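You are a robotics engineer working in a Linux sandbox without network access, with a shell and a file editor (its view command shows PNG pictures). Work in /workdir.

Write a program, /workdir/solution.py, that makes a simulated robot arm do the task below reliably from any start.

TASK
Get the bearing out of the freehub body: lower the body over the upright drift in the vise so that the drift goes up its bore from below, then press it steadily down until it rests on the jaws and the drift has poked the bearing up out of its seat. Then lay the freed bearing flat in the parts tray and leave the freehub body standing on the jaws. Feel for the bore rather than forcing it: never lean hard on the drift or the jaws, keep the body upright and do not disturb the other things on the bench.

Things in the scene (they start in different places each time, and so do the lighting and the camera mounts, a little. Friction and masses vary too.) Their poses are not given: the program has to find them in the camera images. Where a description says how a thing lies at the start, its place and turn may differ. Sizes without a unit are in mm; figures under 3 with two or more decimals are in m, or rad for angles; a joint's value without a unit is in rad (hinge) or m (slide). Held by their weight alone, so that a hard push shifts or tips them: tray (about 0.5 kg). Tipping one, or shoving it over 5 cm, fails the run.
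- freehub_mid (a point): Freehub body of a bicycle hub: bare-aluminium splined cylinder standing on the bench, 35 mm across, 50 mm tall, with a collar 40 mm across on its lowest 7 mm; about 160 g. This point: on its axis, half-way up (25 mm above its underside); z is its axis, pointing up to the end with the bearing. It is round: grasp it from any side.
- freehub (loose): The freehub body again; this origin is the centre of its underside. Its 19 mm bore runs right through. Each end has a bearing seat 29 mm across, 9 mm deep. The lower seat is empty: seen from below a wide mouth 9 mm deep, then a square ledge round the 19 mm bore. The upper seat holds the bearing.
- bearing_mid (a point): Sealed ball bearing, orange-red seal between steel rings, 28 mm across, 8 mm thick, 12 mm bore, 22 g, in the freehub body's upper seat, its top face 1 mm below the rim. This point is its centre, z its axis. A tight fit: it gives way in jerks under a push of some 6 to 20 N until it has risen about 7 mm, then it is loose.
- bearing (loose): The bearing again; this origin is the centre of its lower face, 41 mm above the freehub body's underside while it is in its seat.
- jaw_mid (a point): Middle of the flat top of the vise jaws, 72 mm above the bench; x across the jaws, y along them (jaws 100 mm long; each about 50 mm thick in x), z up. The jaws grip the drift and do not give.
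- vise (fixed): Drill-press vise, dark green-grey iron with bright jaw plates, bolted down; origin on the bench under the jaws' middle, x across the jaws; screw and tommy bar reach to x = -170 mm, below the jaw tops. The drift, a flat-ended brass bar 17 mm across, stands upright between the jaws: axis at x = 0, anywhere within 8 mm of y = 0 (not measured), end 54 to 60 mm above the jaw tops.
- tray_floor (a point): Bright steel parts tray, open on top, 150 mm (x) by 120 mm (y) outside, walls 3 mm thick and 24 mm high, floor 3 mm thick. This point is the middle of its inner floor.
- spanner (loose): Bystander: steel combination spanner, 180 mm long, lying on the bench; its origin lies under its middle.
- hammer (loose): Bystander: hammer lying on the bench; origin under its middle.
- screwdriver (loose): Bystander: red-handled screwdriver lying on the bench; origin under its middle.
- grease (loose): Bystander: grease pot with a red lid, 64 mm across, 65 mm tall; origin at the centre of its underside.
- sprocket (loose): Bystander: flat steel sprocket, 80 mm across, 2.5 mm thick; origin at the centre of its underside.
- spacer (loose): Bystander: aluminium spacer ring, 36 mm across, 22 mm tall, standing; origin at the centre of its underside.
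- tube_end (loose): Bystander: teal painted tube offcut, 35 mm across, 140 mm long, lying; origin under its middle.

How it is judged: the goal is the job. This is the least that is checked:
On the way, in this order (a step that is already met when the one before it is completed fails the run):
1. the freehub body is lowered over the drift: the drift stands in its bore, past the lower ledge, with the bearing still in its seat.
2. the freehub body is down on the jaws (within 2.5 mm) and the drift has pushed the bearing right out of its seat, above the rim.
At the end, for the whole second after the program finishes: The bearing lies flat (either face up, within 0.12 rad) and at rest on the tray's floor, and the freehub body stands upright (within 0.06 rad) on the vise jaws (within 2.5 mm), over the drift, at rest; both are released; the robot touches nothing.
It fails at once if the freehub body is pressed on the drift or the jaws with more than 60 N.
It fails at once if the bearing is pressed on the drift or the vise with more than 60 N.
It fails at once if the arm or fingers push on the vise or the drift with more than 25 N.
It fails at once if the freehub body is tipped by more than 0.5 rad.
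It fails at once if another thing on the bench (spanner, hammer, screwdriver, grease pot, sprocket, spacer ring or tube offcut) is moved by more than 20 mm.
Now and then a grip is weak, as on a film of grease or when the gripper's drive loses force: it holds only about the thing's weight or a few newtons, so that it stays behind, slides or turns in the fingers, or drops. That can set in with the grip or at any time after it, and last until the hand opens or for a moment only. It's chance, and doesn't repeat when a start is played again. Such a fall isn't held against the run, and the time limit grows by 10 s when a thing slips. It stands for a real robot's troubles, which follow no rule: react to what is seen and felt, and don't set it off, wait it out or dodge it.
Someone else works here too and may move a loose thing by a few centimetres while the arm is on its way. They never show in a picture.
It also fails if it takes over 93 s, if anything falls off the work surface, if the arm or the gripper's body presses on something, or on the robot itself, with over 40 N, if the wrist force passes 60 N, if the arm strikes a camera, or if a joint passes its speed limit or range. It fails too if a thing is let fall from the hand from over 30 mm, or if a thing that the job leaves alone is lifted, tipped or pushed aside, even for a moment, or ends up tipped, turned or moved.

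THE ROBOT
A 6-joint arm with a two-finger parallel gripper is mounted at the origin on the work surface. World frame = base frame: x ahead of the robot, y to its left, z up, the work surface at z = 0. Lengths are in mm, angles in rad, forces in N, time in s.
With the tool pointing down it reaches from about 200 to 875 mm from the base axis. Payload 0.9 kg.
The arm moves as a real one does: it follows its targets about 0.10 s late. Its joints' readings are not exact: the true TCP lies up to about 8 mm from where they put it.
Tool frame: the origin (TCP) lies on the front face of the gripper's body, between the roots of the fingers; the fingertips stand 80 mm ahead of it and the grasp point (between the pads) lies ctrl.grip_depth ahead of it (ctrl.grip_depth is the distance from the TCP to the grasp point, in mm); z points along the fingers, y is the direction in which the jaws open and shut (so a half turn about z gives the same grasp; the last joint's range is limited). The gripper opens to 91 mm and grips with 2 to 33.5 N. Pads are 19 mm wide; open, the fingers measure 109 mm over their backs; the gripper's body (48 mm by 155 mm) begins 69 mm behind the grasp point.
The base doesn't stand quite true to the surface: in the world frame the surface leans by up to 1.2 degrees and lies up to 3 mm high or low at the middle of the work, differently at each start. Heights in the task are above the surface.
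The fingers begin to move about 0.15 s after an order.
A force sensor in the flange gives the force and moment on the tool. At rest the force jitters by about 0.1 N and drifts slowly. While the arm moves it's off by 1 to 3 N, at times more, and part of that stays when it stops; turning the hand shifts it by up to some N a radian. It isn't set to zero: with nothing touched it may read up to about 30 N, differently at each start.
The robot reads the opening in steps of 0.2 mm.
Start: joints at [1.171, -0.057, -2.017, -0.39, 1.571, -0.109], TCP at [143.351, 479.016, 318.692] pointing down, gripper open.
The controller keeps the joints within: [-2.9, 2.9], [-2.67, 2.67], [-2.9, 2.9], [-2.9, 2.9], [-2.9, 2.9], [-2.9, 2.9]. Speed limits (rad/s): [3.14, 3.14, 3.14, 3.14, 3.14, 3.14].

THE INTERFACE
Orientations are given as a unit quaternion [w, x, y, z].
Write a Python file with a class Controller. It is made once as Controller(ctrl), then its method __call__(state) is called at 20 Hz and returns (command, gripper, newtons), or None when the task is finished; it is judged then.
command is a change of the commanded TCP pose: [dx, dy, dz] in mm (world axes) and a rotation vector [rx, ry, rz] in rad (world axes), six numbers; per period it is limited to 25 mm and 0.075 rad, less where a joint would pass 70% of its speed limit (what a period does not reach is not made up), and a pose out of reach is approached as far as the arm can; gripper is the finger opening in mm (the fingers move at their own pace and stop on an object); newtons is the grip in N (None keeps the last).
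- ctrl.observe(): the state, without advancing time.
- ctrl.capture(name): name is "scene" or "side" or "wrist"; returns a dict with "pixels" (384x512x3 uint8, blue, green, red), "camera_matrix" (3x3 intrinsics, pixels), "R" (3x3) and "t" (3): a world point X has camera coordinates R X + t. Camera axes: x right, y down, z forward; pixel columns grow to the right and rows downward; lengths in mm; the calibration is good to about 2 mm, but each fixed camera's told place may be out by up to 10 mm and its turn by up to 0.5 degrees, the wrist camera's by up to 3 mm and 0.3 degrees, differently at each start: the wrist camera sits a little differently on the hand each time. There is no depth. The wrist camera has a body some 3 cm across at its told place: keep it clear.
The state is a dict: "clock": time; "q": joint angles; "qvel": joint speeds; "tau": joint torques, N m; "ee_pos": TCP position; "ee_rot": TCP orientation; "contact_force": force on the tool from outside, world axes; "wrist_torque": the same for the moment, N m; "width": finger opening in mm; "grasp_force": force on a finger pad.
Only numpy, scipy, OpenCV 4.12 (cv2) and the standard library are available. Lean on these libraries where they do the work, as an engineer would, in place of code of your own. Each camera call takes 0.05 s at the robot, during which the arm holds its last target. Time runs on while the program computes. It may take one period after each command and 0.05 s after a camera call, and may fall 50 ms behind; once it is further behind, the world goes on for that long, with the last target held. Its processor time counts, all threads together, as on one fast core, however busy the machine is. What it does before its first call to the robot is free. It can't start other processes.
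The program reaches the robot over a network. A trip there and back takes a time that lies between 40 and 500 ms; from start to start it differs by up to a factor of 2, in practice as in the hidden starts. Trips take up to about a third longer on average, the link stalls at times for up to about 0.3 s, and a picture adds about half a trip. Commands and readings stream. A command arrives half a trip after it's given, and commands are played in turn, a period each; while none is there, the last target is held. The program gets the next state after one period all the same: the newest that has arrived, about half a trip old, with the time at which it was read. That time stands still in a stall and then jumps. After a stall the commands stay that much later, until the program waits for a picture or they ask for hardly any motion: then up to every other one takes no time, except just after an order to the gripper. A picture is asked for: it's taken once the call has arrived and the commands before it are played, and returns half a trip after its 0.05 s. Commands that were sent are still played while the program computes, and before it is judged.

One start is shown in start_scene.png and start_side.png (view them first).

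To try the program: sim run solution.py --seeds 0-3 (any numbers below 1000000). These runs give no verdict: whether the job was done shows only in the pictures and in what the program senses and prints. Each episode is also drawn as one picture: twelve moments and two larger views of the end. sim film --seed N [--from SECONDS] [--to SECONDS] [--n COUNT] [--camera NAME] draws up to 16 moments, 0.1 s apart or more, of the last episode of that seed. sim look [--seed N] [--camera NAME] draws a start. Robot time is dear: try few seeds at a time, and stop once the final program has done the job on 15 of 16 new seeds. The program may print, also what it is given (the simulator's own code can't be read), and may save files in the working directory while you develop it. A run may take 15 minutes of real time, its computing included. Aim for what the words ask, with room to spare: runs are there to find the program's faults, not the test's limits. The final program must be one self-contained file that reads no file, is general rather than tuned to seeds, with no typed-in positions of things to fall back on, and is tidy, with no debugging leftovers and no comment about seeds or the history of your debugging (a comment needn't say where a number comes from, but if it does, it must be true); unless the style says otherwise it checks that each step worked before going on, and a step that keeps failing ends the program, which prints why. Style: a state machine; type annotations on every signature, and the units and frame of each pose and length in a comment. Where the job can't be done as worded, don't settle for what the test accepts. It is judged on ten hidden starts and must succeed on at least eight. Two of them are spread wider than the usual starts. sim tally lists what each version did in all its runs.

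```bash
cd /workdir; ls -la; sim --help; nproc; python3 -V
```

View /workdir/start_scene.png

View /workdir/start_side.png

```text
total 552
drwxr-xr-x  3 agent agent   4096 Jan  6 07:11 .
drwxr-xr-x 23 root  root    4096 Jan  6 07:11 ..
drwxr-xr-x  2 agent agent   4096 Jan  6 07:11 pics
-rw-r--r--  1 agent agent 279726 Jan  1  1970 start_scene.png
-rw-r--r--  1 agent agent 267454 Jan  1  1970 start_side.png
usage: sim [-h] {run,look,film,tally} ...

positional arguments:
  {run,look,film,tally}

options:
  -h, --help            show this help message and exit
4
Python 3.13.15
```

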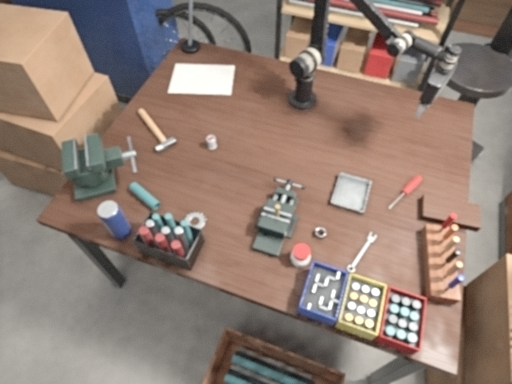

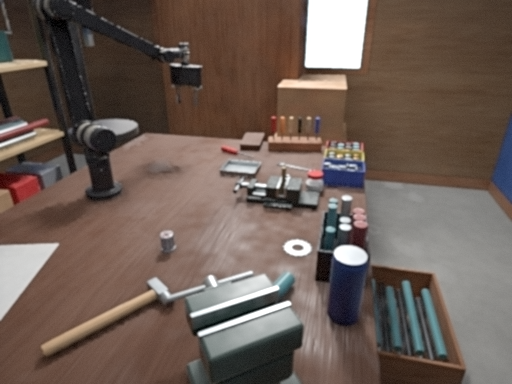

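```bash
cd /workdir; ls -la pics; for c in run look film tally; do sim $c --help; done; python3 -c "import cv2,scipy,numpy;print(cv2.__version__,scipy.__version__,numpy.__version__)"; pip list 2>/dev/null
```

```bash
cd /workdir; for s in 1 2 3 4 5 6; do sim look --seed $s --camera scene; done; sim look --seed 1 --camera wrist; ls pics
```

```text
total 8
drwxr-xr-x 2 agent agent 4096 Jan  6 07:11 .
drwxr-xr-x 3 agent agent 4096 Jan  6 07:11 ..
usage: sim run [-h] [--seeds SEEDS] [--film] program

positional arguments:
  program

options:
  -h, --help     show this help message and exit
  --seeds SEEDS
  --film
usage: sim look [-h] [--seed SEED] [--camera CAMERA]

options:
  -h, --help       show this help message and exit
  --seed SEED
  --camera CAMERA
usage: sim film [-h] [--seed SEED] [--from START] [--to STOP] [--n N]
                [--camera CAMERA]

options:
  -h, --help       show this help message and exit
  --seed SEED
  --from START
  --to STOP
  --n N
  --camera CAMERA
usage: sim tally [-h] [program]

positional arguments:
  program

options:
  -h, --help  show this help message and exit
4.12.0 1.16.1 2.3.5
```

```text
picture: /workdir/pics/look_1.png
picture: /workdir/pics/look_2.png
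picture: /workdir/pics/look_3.png
picture: /workdir/pics/look_4.png
picture: /workdir/pics/look_5.png
picture: /workdir/pics/look_6.png
picture: /workdir/pics/look_7.png
look_1.png
look_2.png
look_3.png
look_4.png
look_5.png
look_6.png
look_7.png
```

```bash
cd /workdir; python3 -c "
import cv2,numpy as np
im=[cv2.imread(f'pics/look_{i}.png') for i in range(1,8)]
print([i.shape for i in im])
cv2.imwrite('m.png',np.vstack([np.hstack(im[:3]),np.hstack(im[3:6])]))"
```

View /workdir/m.png

View /workdir/pics/look_7.png

```text
[(384, 512, 3), (384, 512, 3), (384, 512, 3), (384, 512, 3), (384, 512, 3), (384, 512, 3), (384, 512, 3)]
```

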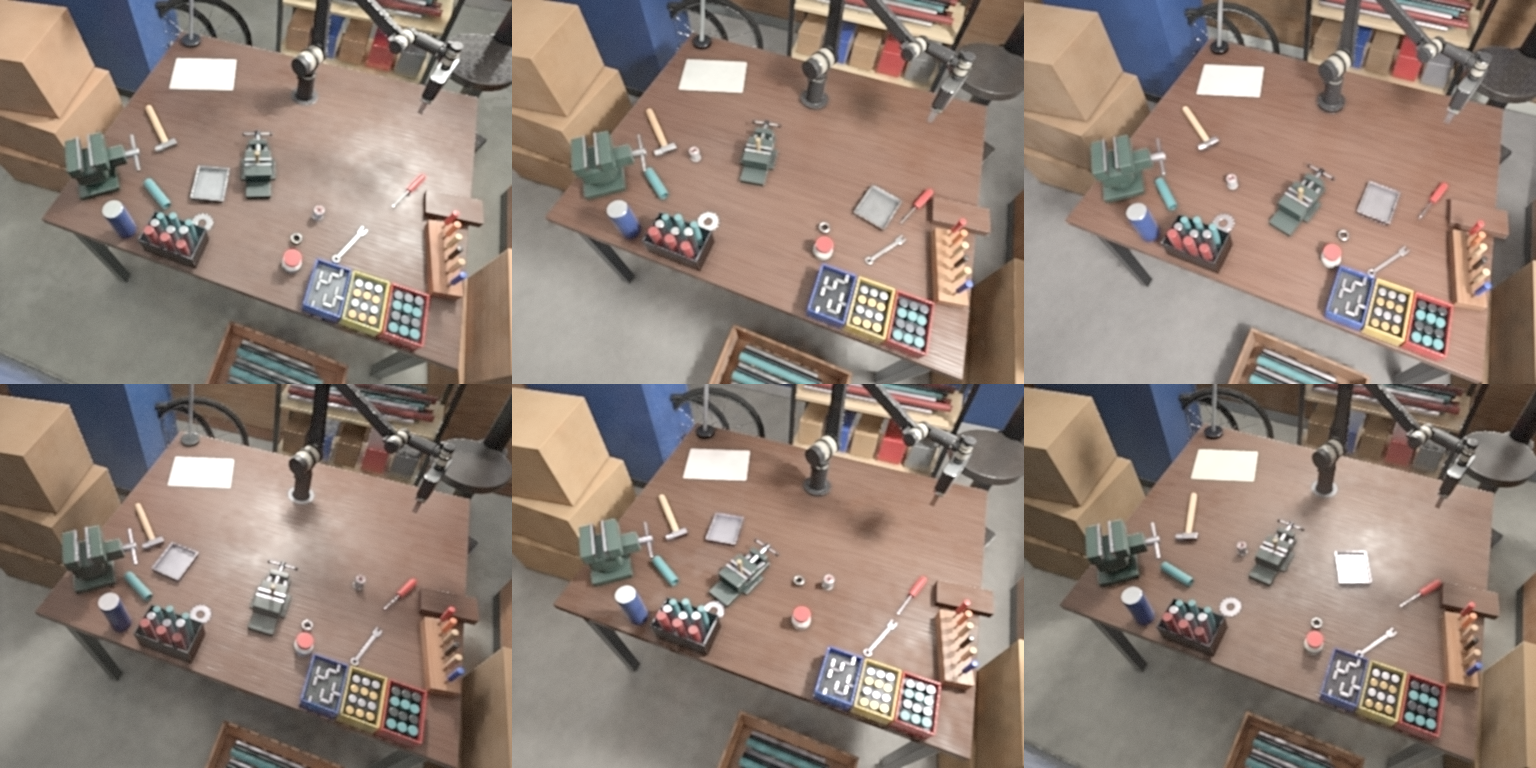

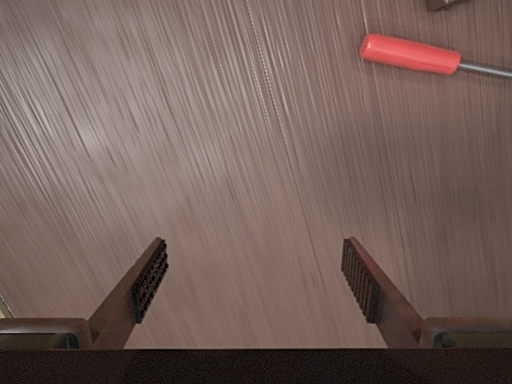

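```bash
cd /workdir; mkdir -p data; cat > probe.py <<'E'
import numpy as np, pickle, time, os
from scipy.spatial.transform import Rotation as Ro
np.set_printoptions(precision=3,suppress=True,linewidth=160)
class Controller:
    def __init__(s,ctrl):
        s.c=ctrl; s.g=s.run(); s.rec=[]; s.st=None
        print([a for a in dir(ctrl) if not a.startswith('_')], ctrl.grip_depth)
    def __call__(s,st):
        s.st=st
        return next(s.g,None)
    def cap(s,n):
        d=s.c.capture(n); st=s.c.observe(); s.rec.append((n,d,st))
        print(n,st['clock'],d.keys(),'\n',d['camera_matrix'].ravel(),d['R'].ravel(),-d['R'].T@d['t'],st['ee_pos'],st['ee_rot'])
    def move(s,p,R,T):
        n=int(T*20); p0=s.p.copy(); rv=(R*s.R.inv()).as_rotvec(); l=0
        for i in range(1,n+1):
            u=i/n; u=u*u*(3-2*u)
            yield (np.r_[(p-p0)*(u-l),rv*(u-l)],91,None); l=u
        s.p=np.array(p,float); s.R=R
        for i in range(14):
            yield (np.zeros(6),91,None)
            if len(s.rec)<4: print(s.st['clock'],s.st['ee_pos']-p,s.st['contact_force'])
    def run(s):
        print(s.st)
        s.p=np.array(s.st['ee_pos']); q=s.st['ee_rot']; s.R=Ro.from_quat(q,scalar_first=True)
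        print(s.R.as_matrix())
        for n in('scene','side','wrist'): s.cap(n)
        R0=s.R
        for a in (0.6,0,-0.6):
            yield from s.move(np.array([400*np.cos(a),400*np.sin(a),380]),Ro.from_rotvec([0,0,a-1.28])*R0,2)
            s.cap('wrist'); print(s.st['q'])
        s.cap('scene')
        pickle.dump(s.rec,open(f'data/p{len(os.listdir("data"))}.pk','wb'))
E
time sim run probe.py --seeds 1
```

```text
seed 1: ran (10.19 s)
  peaks (forces smoothed over 0.04 s; joint_speed as a share of its limit): {'wrist_N': 0.63, 'joint_speed': 0.18}
  printed:
    ['MotionError', 'capture', 'grip_depth', 'observe'] 68.7
    {'clock': 0.0, 'q': array([ 1.172, -0.055, -2.017, -0.387,  1.574, -0.11 ]), 'qvel': array([-0.   ,  0.   , -0.001,  0.   ,  0.003,  0.002]), 'tau': array([-0.155, -8.368, 10.376, -1.978, -0.05 ,  0.004]), 'ee_pos': array([142.248, 479.255, 317.165]), 'ee_rot': array([-0.   ,  0.802,  0.598, -0.003]), 'contact_force': array([ 0.849, -7.06 , -2.989]), 'wrist_torque': array([-0.067,  0.031, -0.072]), 'grasp_force': 0.0, 'width': 91.155}
    [[ 0.285  0.958 -0.005]
     [ 0.958 -0.285 -0.003]
     [-0.005 -0.004 -1.   ]]
    scene 0.0917 dict_keys(['pixels', 'camera_matrix', 'R', 't']) 
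     [374.068   0.    254.893   0.    374.068 189.349   0.      0.      1.   ] [-0.345  0.939 -0.005  0.789  0.287 -0.542 -0.508 -0.191 -0.84 ] [1304.54   241.191 1215.582] [142.254 479.259 317.175] [-0.     0.802  0.598 -0.003]
    side 0.2 dict_keys(['pixels', 'camera_matrix', 'R', 't']) 
     [356.795   0.    257.33    0.    356.795 189.411   0.      0.      1.   ] [ 0.968  0.251 -0.025  0.083 -0.41  -0.908 -0.238  0.877 -0.417] [  845.269 -1030.608   563.961] [142.253 479.26  317.18 ] [-0.     0.802  0.598 -0.003]
    wrist 0.3167 dict_keys(['pixels', 'camera_matrix', 'R', 't']) 
     [316.076   0.    254.242   0.    316.076 189.329   0.      0.      1.   ] [ 0.959 -0.284 -0.003 -0.271 -0.915  0.298 -0.087 -0.285 -0.955] [163.716 556.42  386.537] [142.25  479.263 317.181] [-0.     0.802  0.598 -0.003]
    2.3667 [-0.054  0.474  0.424] [-1.184 -7.438 -3.402]
    2.4167 [ 0.708 -0.409  0.922] [-1.737 -7.076 -2.848]
    2.4667 [ 0.992 -0.688  1.191] [-2.117 -7.254 -3.319]
    2.5167 [ 1.049 -0.684  1.335] [-2.498 -7.026 -3.308]
    2.5667 [ 0.993 -0.536  1.433] [-2.339 -6.821 -3.738]
    2.6167 [ 0.848 -0.257  1.508] [-1.743 -6.923 -3.149]
    2.6667 [0.618 0.134 1.57 ] [-2.084 -7.335 -3.265]
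    2.7167 [0.321 0.667 1.612] [-1.9   -7.456 -3.384]
    2.7667 [0.237 0.865 1.659] [-2.317 -7.416 -3.359]
    2.8167 [0.267 0.854 1.675] [-2.392 -7.314 -3.498]
    2.8667 [0.258 0.905 1.71 ] [-2.293 -6.797 -3.433]
    2.9167 [0.284 0.883 1.722] [-2.263 -7.138 -3.496]
    2.9667 [0.349 0.801 1.734] [-2.533 -7.188 -3.382]
    3.0167 [0.415 0.704 1.741] [-2.242 -7.106 -3.45 ]
    wrist 3.1333 dict_keys(['pixels', 'camera_matrix', 'R', 't']) 
     [316.076   0.    254.242   0.    316.076 189.329   0.      0.      1.   ] [ 0.566 -0.824 -0.004 -0.787 -0.543  0.292 -0.243 -0.162 -0.956] [395.549 272.665 451.566] [330.68  226.385 381.759] [-0.003  0.955  0.296 -0.   ]
    [ 0.463 -0.379 -2.1   -0.151  1.576 -0.139]
    wrist 5.95 dict_keys(['pixels', 'camera_matrix', 'R', 't']) 
     [316.076   0.    254.242   0.    316.076 189.329   0.      0.      1.   ] [ 0.001 -1.     0.001 -0.956 -0.001  0.294 -0.294 -0.001 -0.956] [480.86    1.473 451.225] [401.099  -0.211 381.523] [ 0.  1.  0. -0.]
    [-0.137 -0.377 -2.1   -0.152  1.571 -0.137]
    wrist 8.7583 dict_keys(['pixels', 'camera_matrix', 'R', 't']) 
     [316.076   0.    254.242   0.    316.076 189.329   0.      0.      1.   ] [-0.564 -0.826  0.001 -0.789  0.539  0.294 -0.243  0.165 -0.956] [ 398.028 -269.721  451.226] [ 331.248 -226.072  381.52 ] [ 0.     0.955 -0.295 -0.   ]
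    [-0.735 -0.377 -2.1   -0.152  1.571 -0.135]
    scene 8.875 dict_keys(['pixels', 'camera_matrix', 'R', 't']) 
     [374.068   0.    254.893   0.    374.068 189.349   0.      0.      1.   ] [-0.345  0.939 -0.005  0.789  0.287 -0.542 -0.508 -0.191 -0.84 ] [1304.54   241.191 1215.582] [ 331.248 -226.073  381.52 ] [ 0.     0.955 -0.295 -0.   ]
seed 1 drawn, picture: /workdir/pics/film_1_1.png
1 run

real	0m11.368s
user	0m0.025s
sys	0m0.004s
```

```bash
cd /workdir; python3 -c "
import cv2,numpy as np,pickle
r=pickle.load(open('data/p0.pk','rb'))
im=[x[1]['pixels'] for x in r]
cv2.imwrite('m.png',np.vstack([np.hstack(im[3:6]),np.hstack([im[6],im[1],im[2]])]))"
```

View /workdir/m.png

View /workdir/pics/film_1_1.png

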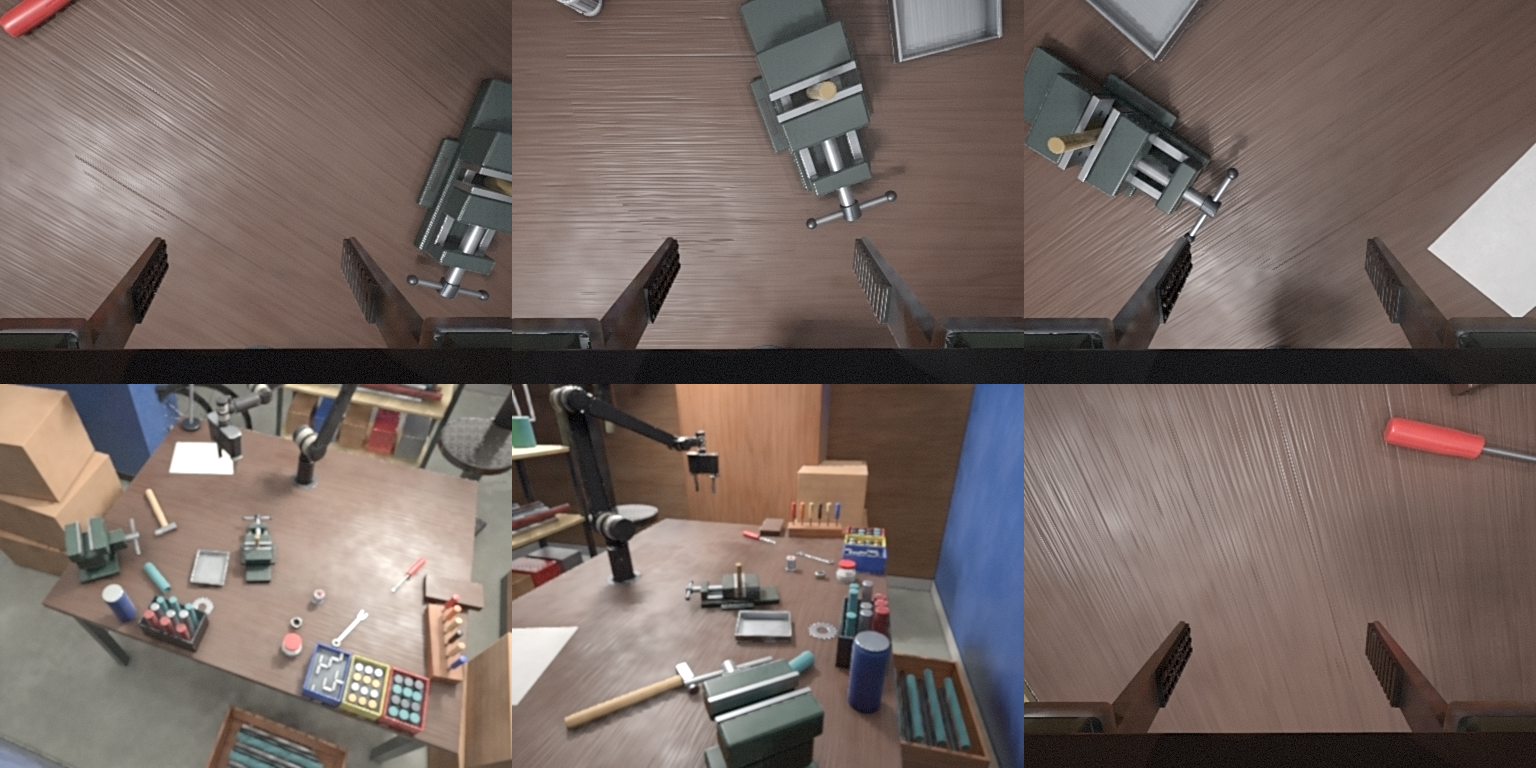

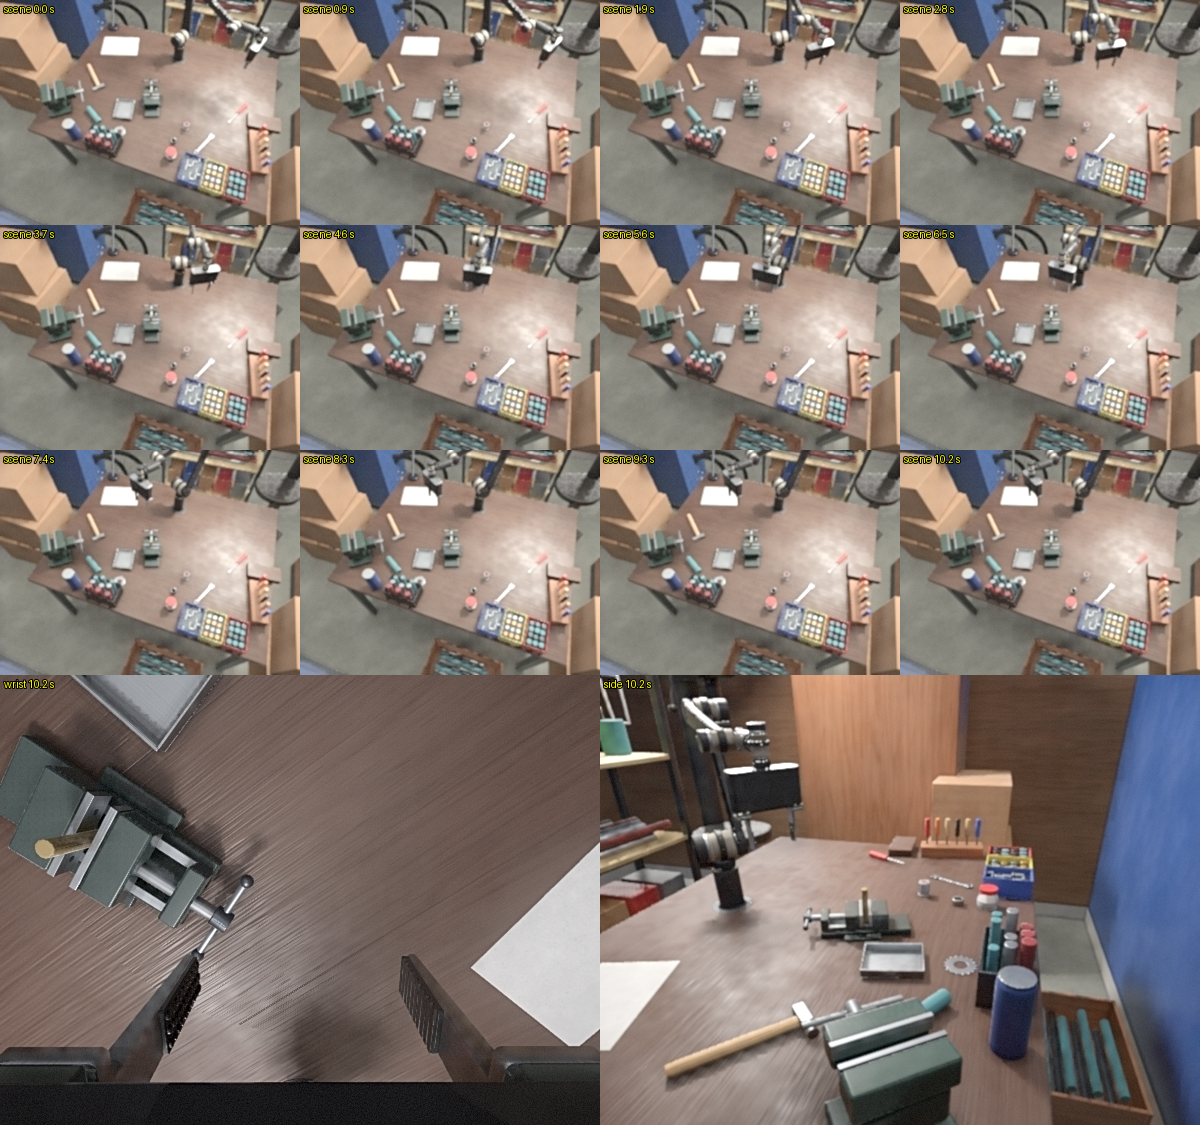

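```bash
cd /workdir; python3 -c "
import numpy as np,pickle
r=pickle.load(open('data/p0.pk','rb'));d=r[0][1]
def bp(u,v,z,d=d):
    c=-d['R'].T@d['t'];w=d['R'].T@np.linalg.solve(d['camera_matrix'],[u,v,1]);p=c+w*(z-c[2])/w[2];return p.round(),round(np.hypot(*p[:2])),round(np.arctan2(p[1],p[0]),2)
for n,z,ps in(('hub',40,[(318,211),(211,141),(183,153),(208,181),(360,198),(316,197),(217,163)]),('vise',72,[(258,163),(278,215),(248,153),(276,198),(272,205),(230,188),(251,165)]),('tray',10,[(210,184),(351,192),(365,206),(354,202),(175,177),(212,144),(329,183)])):
  for p in ps: print(n,bp(*p,z))
print(bp(305,97,0))
"
cat > probe2.py <<'E'
from probe import *
E
python3 - <<'E'
s=open('/workdir/probe.py').read()
s=s[:s.index('    def run')].replace("if len(s.rec)<4: print","if 0: print").replace("        print(n,st","        if 0: print(n,st")
s+='''    def run(s):
        s.p=np.array(s.st['ee_pos']); q=s.st['ee_rot']; s.R=Ro.from_quat(q,scalar_first=True)
        D=Ro.from_rotvec([np.pi,0,0])
        s.cap('scene')
        for a,T in ((0.35,2),(-0.35,1.3)):
            yield from s.move(np.array([480*np.cos(a),480*np.sin(a),520]),Ro.from_rotvec([0,0,a])*D,T)
            s.cap('wrist'); print(s.st['q'],s.st['clock'])
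        pickle.dump(s.rec,open(f'data/s{int(time.time()*10)}_{int(abs(s.st["contact_force"][0])*1000)}.pk','wb'))
'''
open('/workdir/probe2.py','w').write(s)
E
sim run probe2.py --seeds 1-6; ls -lt data
```

```text
hub (array([603., 220.,  40.]), 642, np.float64(0.35))
hub (array([ 435., -275.,   40.]), 514, np.float64(-0.56))
hub (array([ 530., -355.,   40.]), 638, np.float64(-0.59))
hub (array([ 619., -206.,   40.]), 653, np.float64(-0.32))
hub (array([497., 351.,  40.]), 609, np.float64(0.61))
hub (array([548., 198.,  40.]), 583, np.float64(0.35))
hub (array([ 529., -208.,   40.]), 568, np.float64(-0.37))
vise (array([497., -48.,  72.]), 499, np.float64(-0.1))
vise (array([686.,  94.,  72.]), 692, np.float64(0.14))
vise (array([ 465., -101.,   72.]), 476, np.float64(-0.21))
vise (array([622.,  66.,  72.]), 625, np.float64(0.1))
vise (array([654.,  61.,  72.]), 657, np.float64(0.09))
vise (array([ 639., -106.,   72.]), 647, np.float64(-0.16))
vise (array([515., -70.,  72.]), 520, np.float64(-0.14))
tray (array([ 612., -204.,   10.]), 645, np.float64(-0.32))
tray (array([462., 316.,  10.]), 560, np.float64(0.6))
tray (array([505., 378.,  10.]), 631, np.float64(0.64))
tray (array([502., 336.,  10.]), 604, np.float64(0.59))
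tray (array([ 629., -347.,   10.]), 718, np.float64(-0.5))
tray (array([ 426., -278.,   10.]), 508, np.float64(-0.58))
tray (array([450., 227.,  10.]), 504, np.float64(0.47))
(array([16.,  8.,  0.]), 18, np.float64(0.43))
seed 1: ran (6.33 s)
  peaks (forces smoothed over 0.04 s; joint_speed as a share of its limit): {'wrist_N': 0.84, 'joint_speed': 0.27}
  printed:
    ['MotionError', 'capture', 'grip_depth', 'observe'] 68.7
    [ 0.238 -0.171 -1.597  0.14   1.571 -0.112] 2.7917
    [-0.462 -0.171 -1.597  0.14   1.567 -0.111] 4.9
seed 2: ran (6.36 s)
  peaks (forces smoothed over 0.04 s; joint_speed as a share of its limit): {'wrist_N': 0.85, 'joint_speed': 0.27}
  printed:
    ['MotionError', 'capture', 'grip_depth', 'observe'] 68.7
    [ 0.238 -0.172 -1.598  0.14   1.569 -0.113] 2.8
    [-0.461 -0.172 -1.598  0.14   1.569 -0.113] 4.925
seed 3: ran (6.37 s)
  peaks (forces smoothed over 0.04 s; joint_speed as a share of its limit): {'wrist_N': 1.32, 'joint_speed': 0.27}
  printed:
    ['MotionError', 'capture', 'grip_depth', 'observe'] 68.7
    [ 0.236 -0.175 -1.601  0.141  1.574 -0.115] 2.8
    [-0.463 -0.176 -1.601  0.141  1.577 -0.117] 4.925
seed 4: ran (6.44 s)
  peaks (forces smoothed over 0.04 s; joint_speed as a share of its limit): {'wrist_N': 0.83, 'joint_speed': 0.27}
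  printed:
    ['MotionError', 'capture', 'grip_depth', 'observe'] 68.7
    [ 0.237 -0.171 -1.597  0.14   1.569 -0.112] 2.8083
    [-0.463 -0.171 -1.597  0.14   1.567 -0.111] 4.9583
seed 5: ran (6.42 s)
  peaks (forces smoothed over 0.04 s; joint_speed as a share of its limit): {'wrist_N': 0.84, 'joint_speed': 0.27}
  printed:
    ['MotionError', 'capture', 'grip_depth', 'observe'] 68.7
    [ 0.237 -0.171 -1.597  0.14   1.569 -0.113] 2.8167
    [-0.461 -0.171 -1.597  0.14   1.569 -0.112] 4.9583
seed 6: ran (6.35 s)
  peaks (forces smoothed over 0.04 s; joint_speed as a share of its limit): {'wrist_N': 0.84, 'joint_speed': 0.27}
  printed:
    ['MotionError', 'capture', 'grip_depth', 'observe'] 68.7
    [ 0.238 -0.171 -1.597  0.14   1.571 -0.112] 2.8
    [-0.462 -0.171 -1.597  0.14   1.568 -0.11 ] 4.9167
seed 1 drawn, picture: /workdir/pics/film_7_1.png
seed 2 drawn, picture: /workdir/pics/film_7_2.png
seed 3 drawn, picture: /workdir/pics/film_7_3.png
seed 4 drawn, picture: /workdir/pics/film_7_4.png
seed 5 drawn, picture: /workdir/pics/film_7_5.png
seed 6 drawn, picture: /workdir/pics/film_7_6.png
6 run
total 14432
-rw-r--r-- 1 agent agent 1772248 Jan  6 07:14 s17992196709_2353.pk
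-rw-r--r-- 1 agent agent 1772248 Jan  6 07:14 s17992196705_5055.pk
-rw-r--r-- 1 agent agent 1772248 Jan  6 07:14 s17992196641_2954.pk
-rw-r--r-- 1 agent agent 1772248 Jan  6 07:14 s17992196639_7201.pk
-rw-r--r-- 1 agent agent 1772248 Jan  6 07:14 s17992196637_5737.pk
-rw-r--r-- 1 agent agent 1772248 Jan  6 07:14 s17992196637_1928.pk
-rw-r--r-- 1 agent agent 4134889 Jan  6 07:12 p0.pk
```

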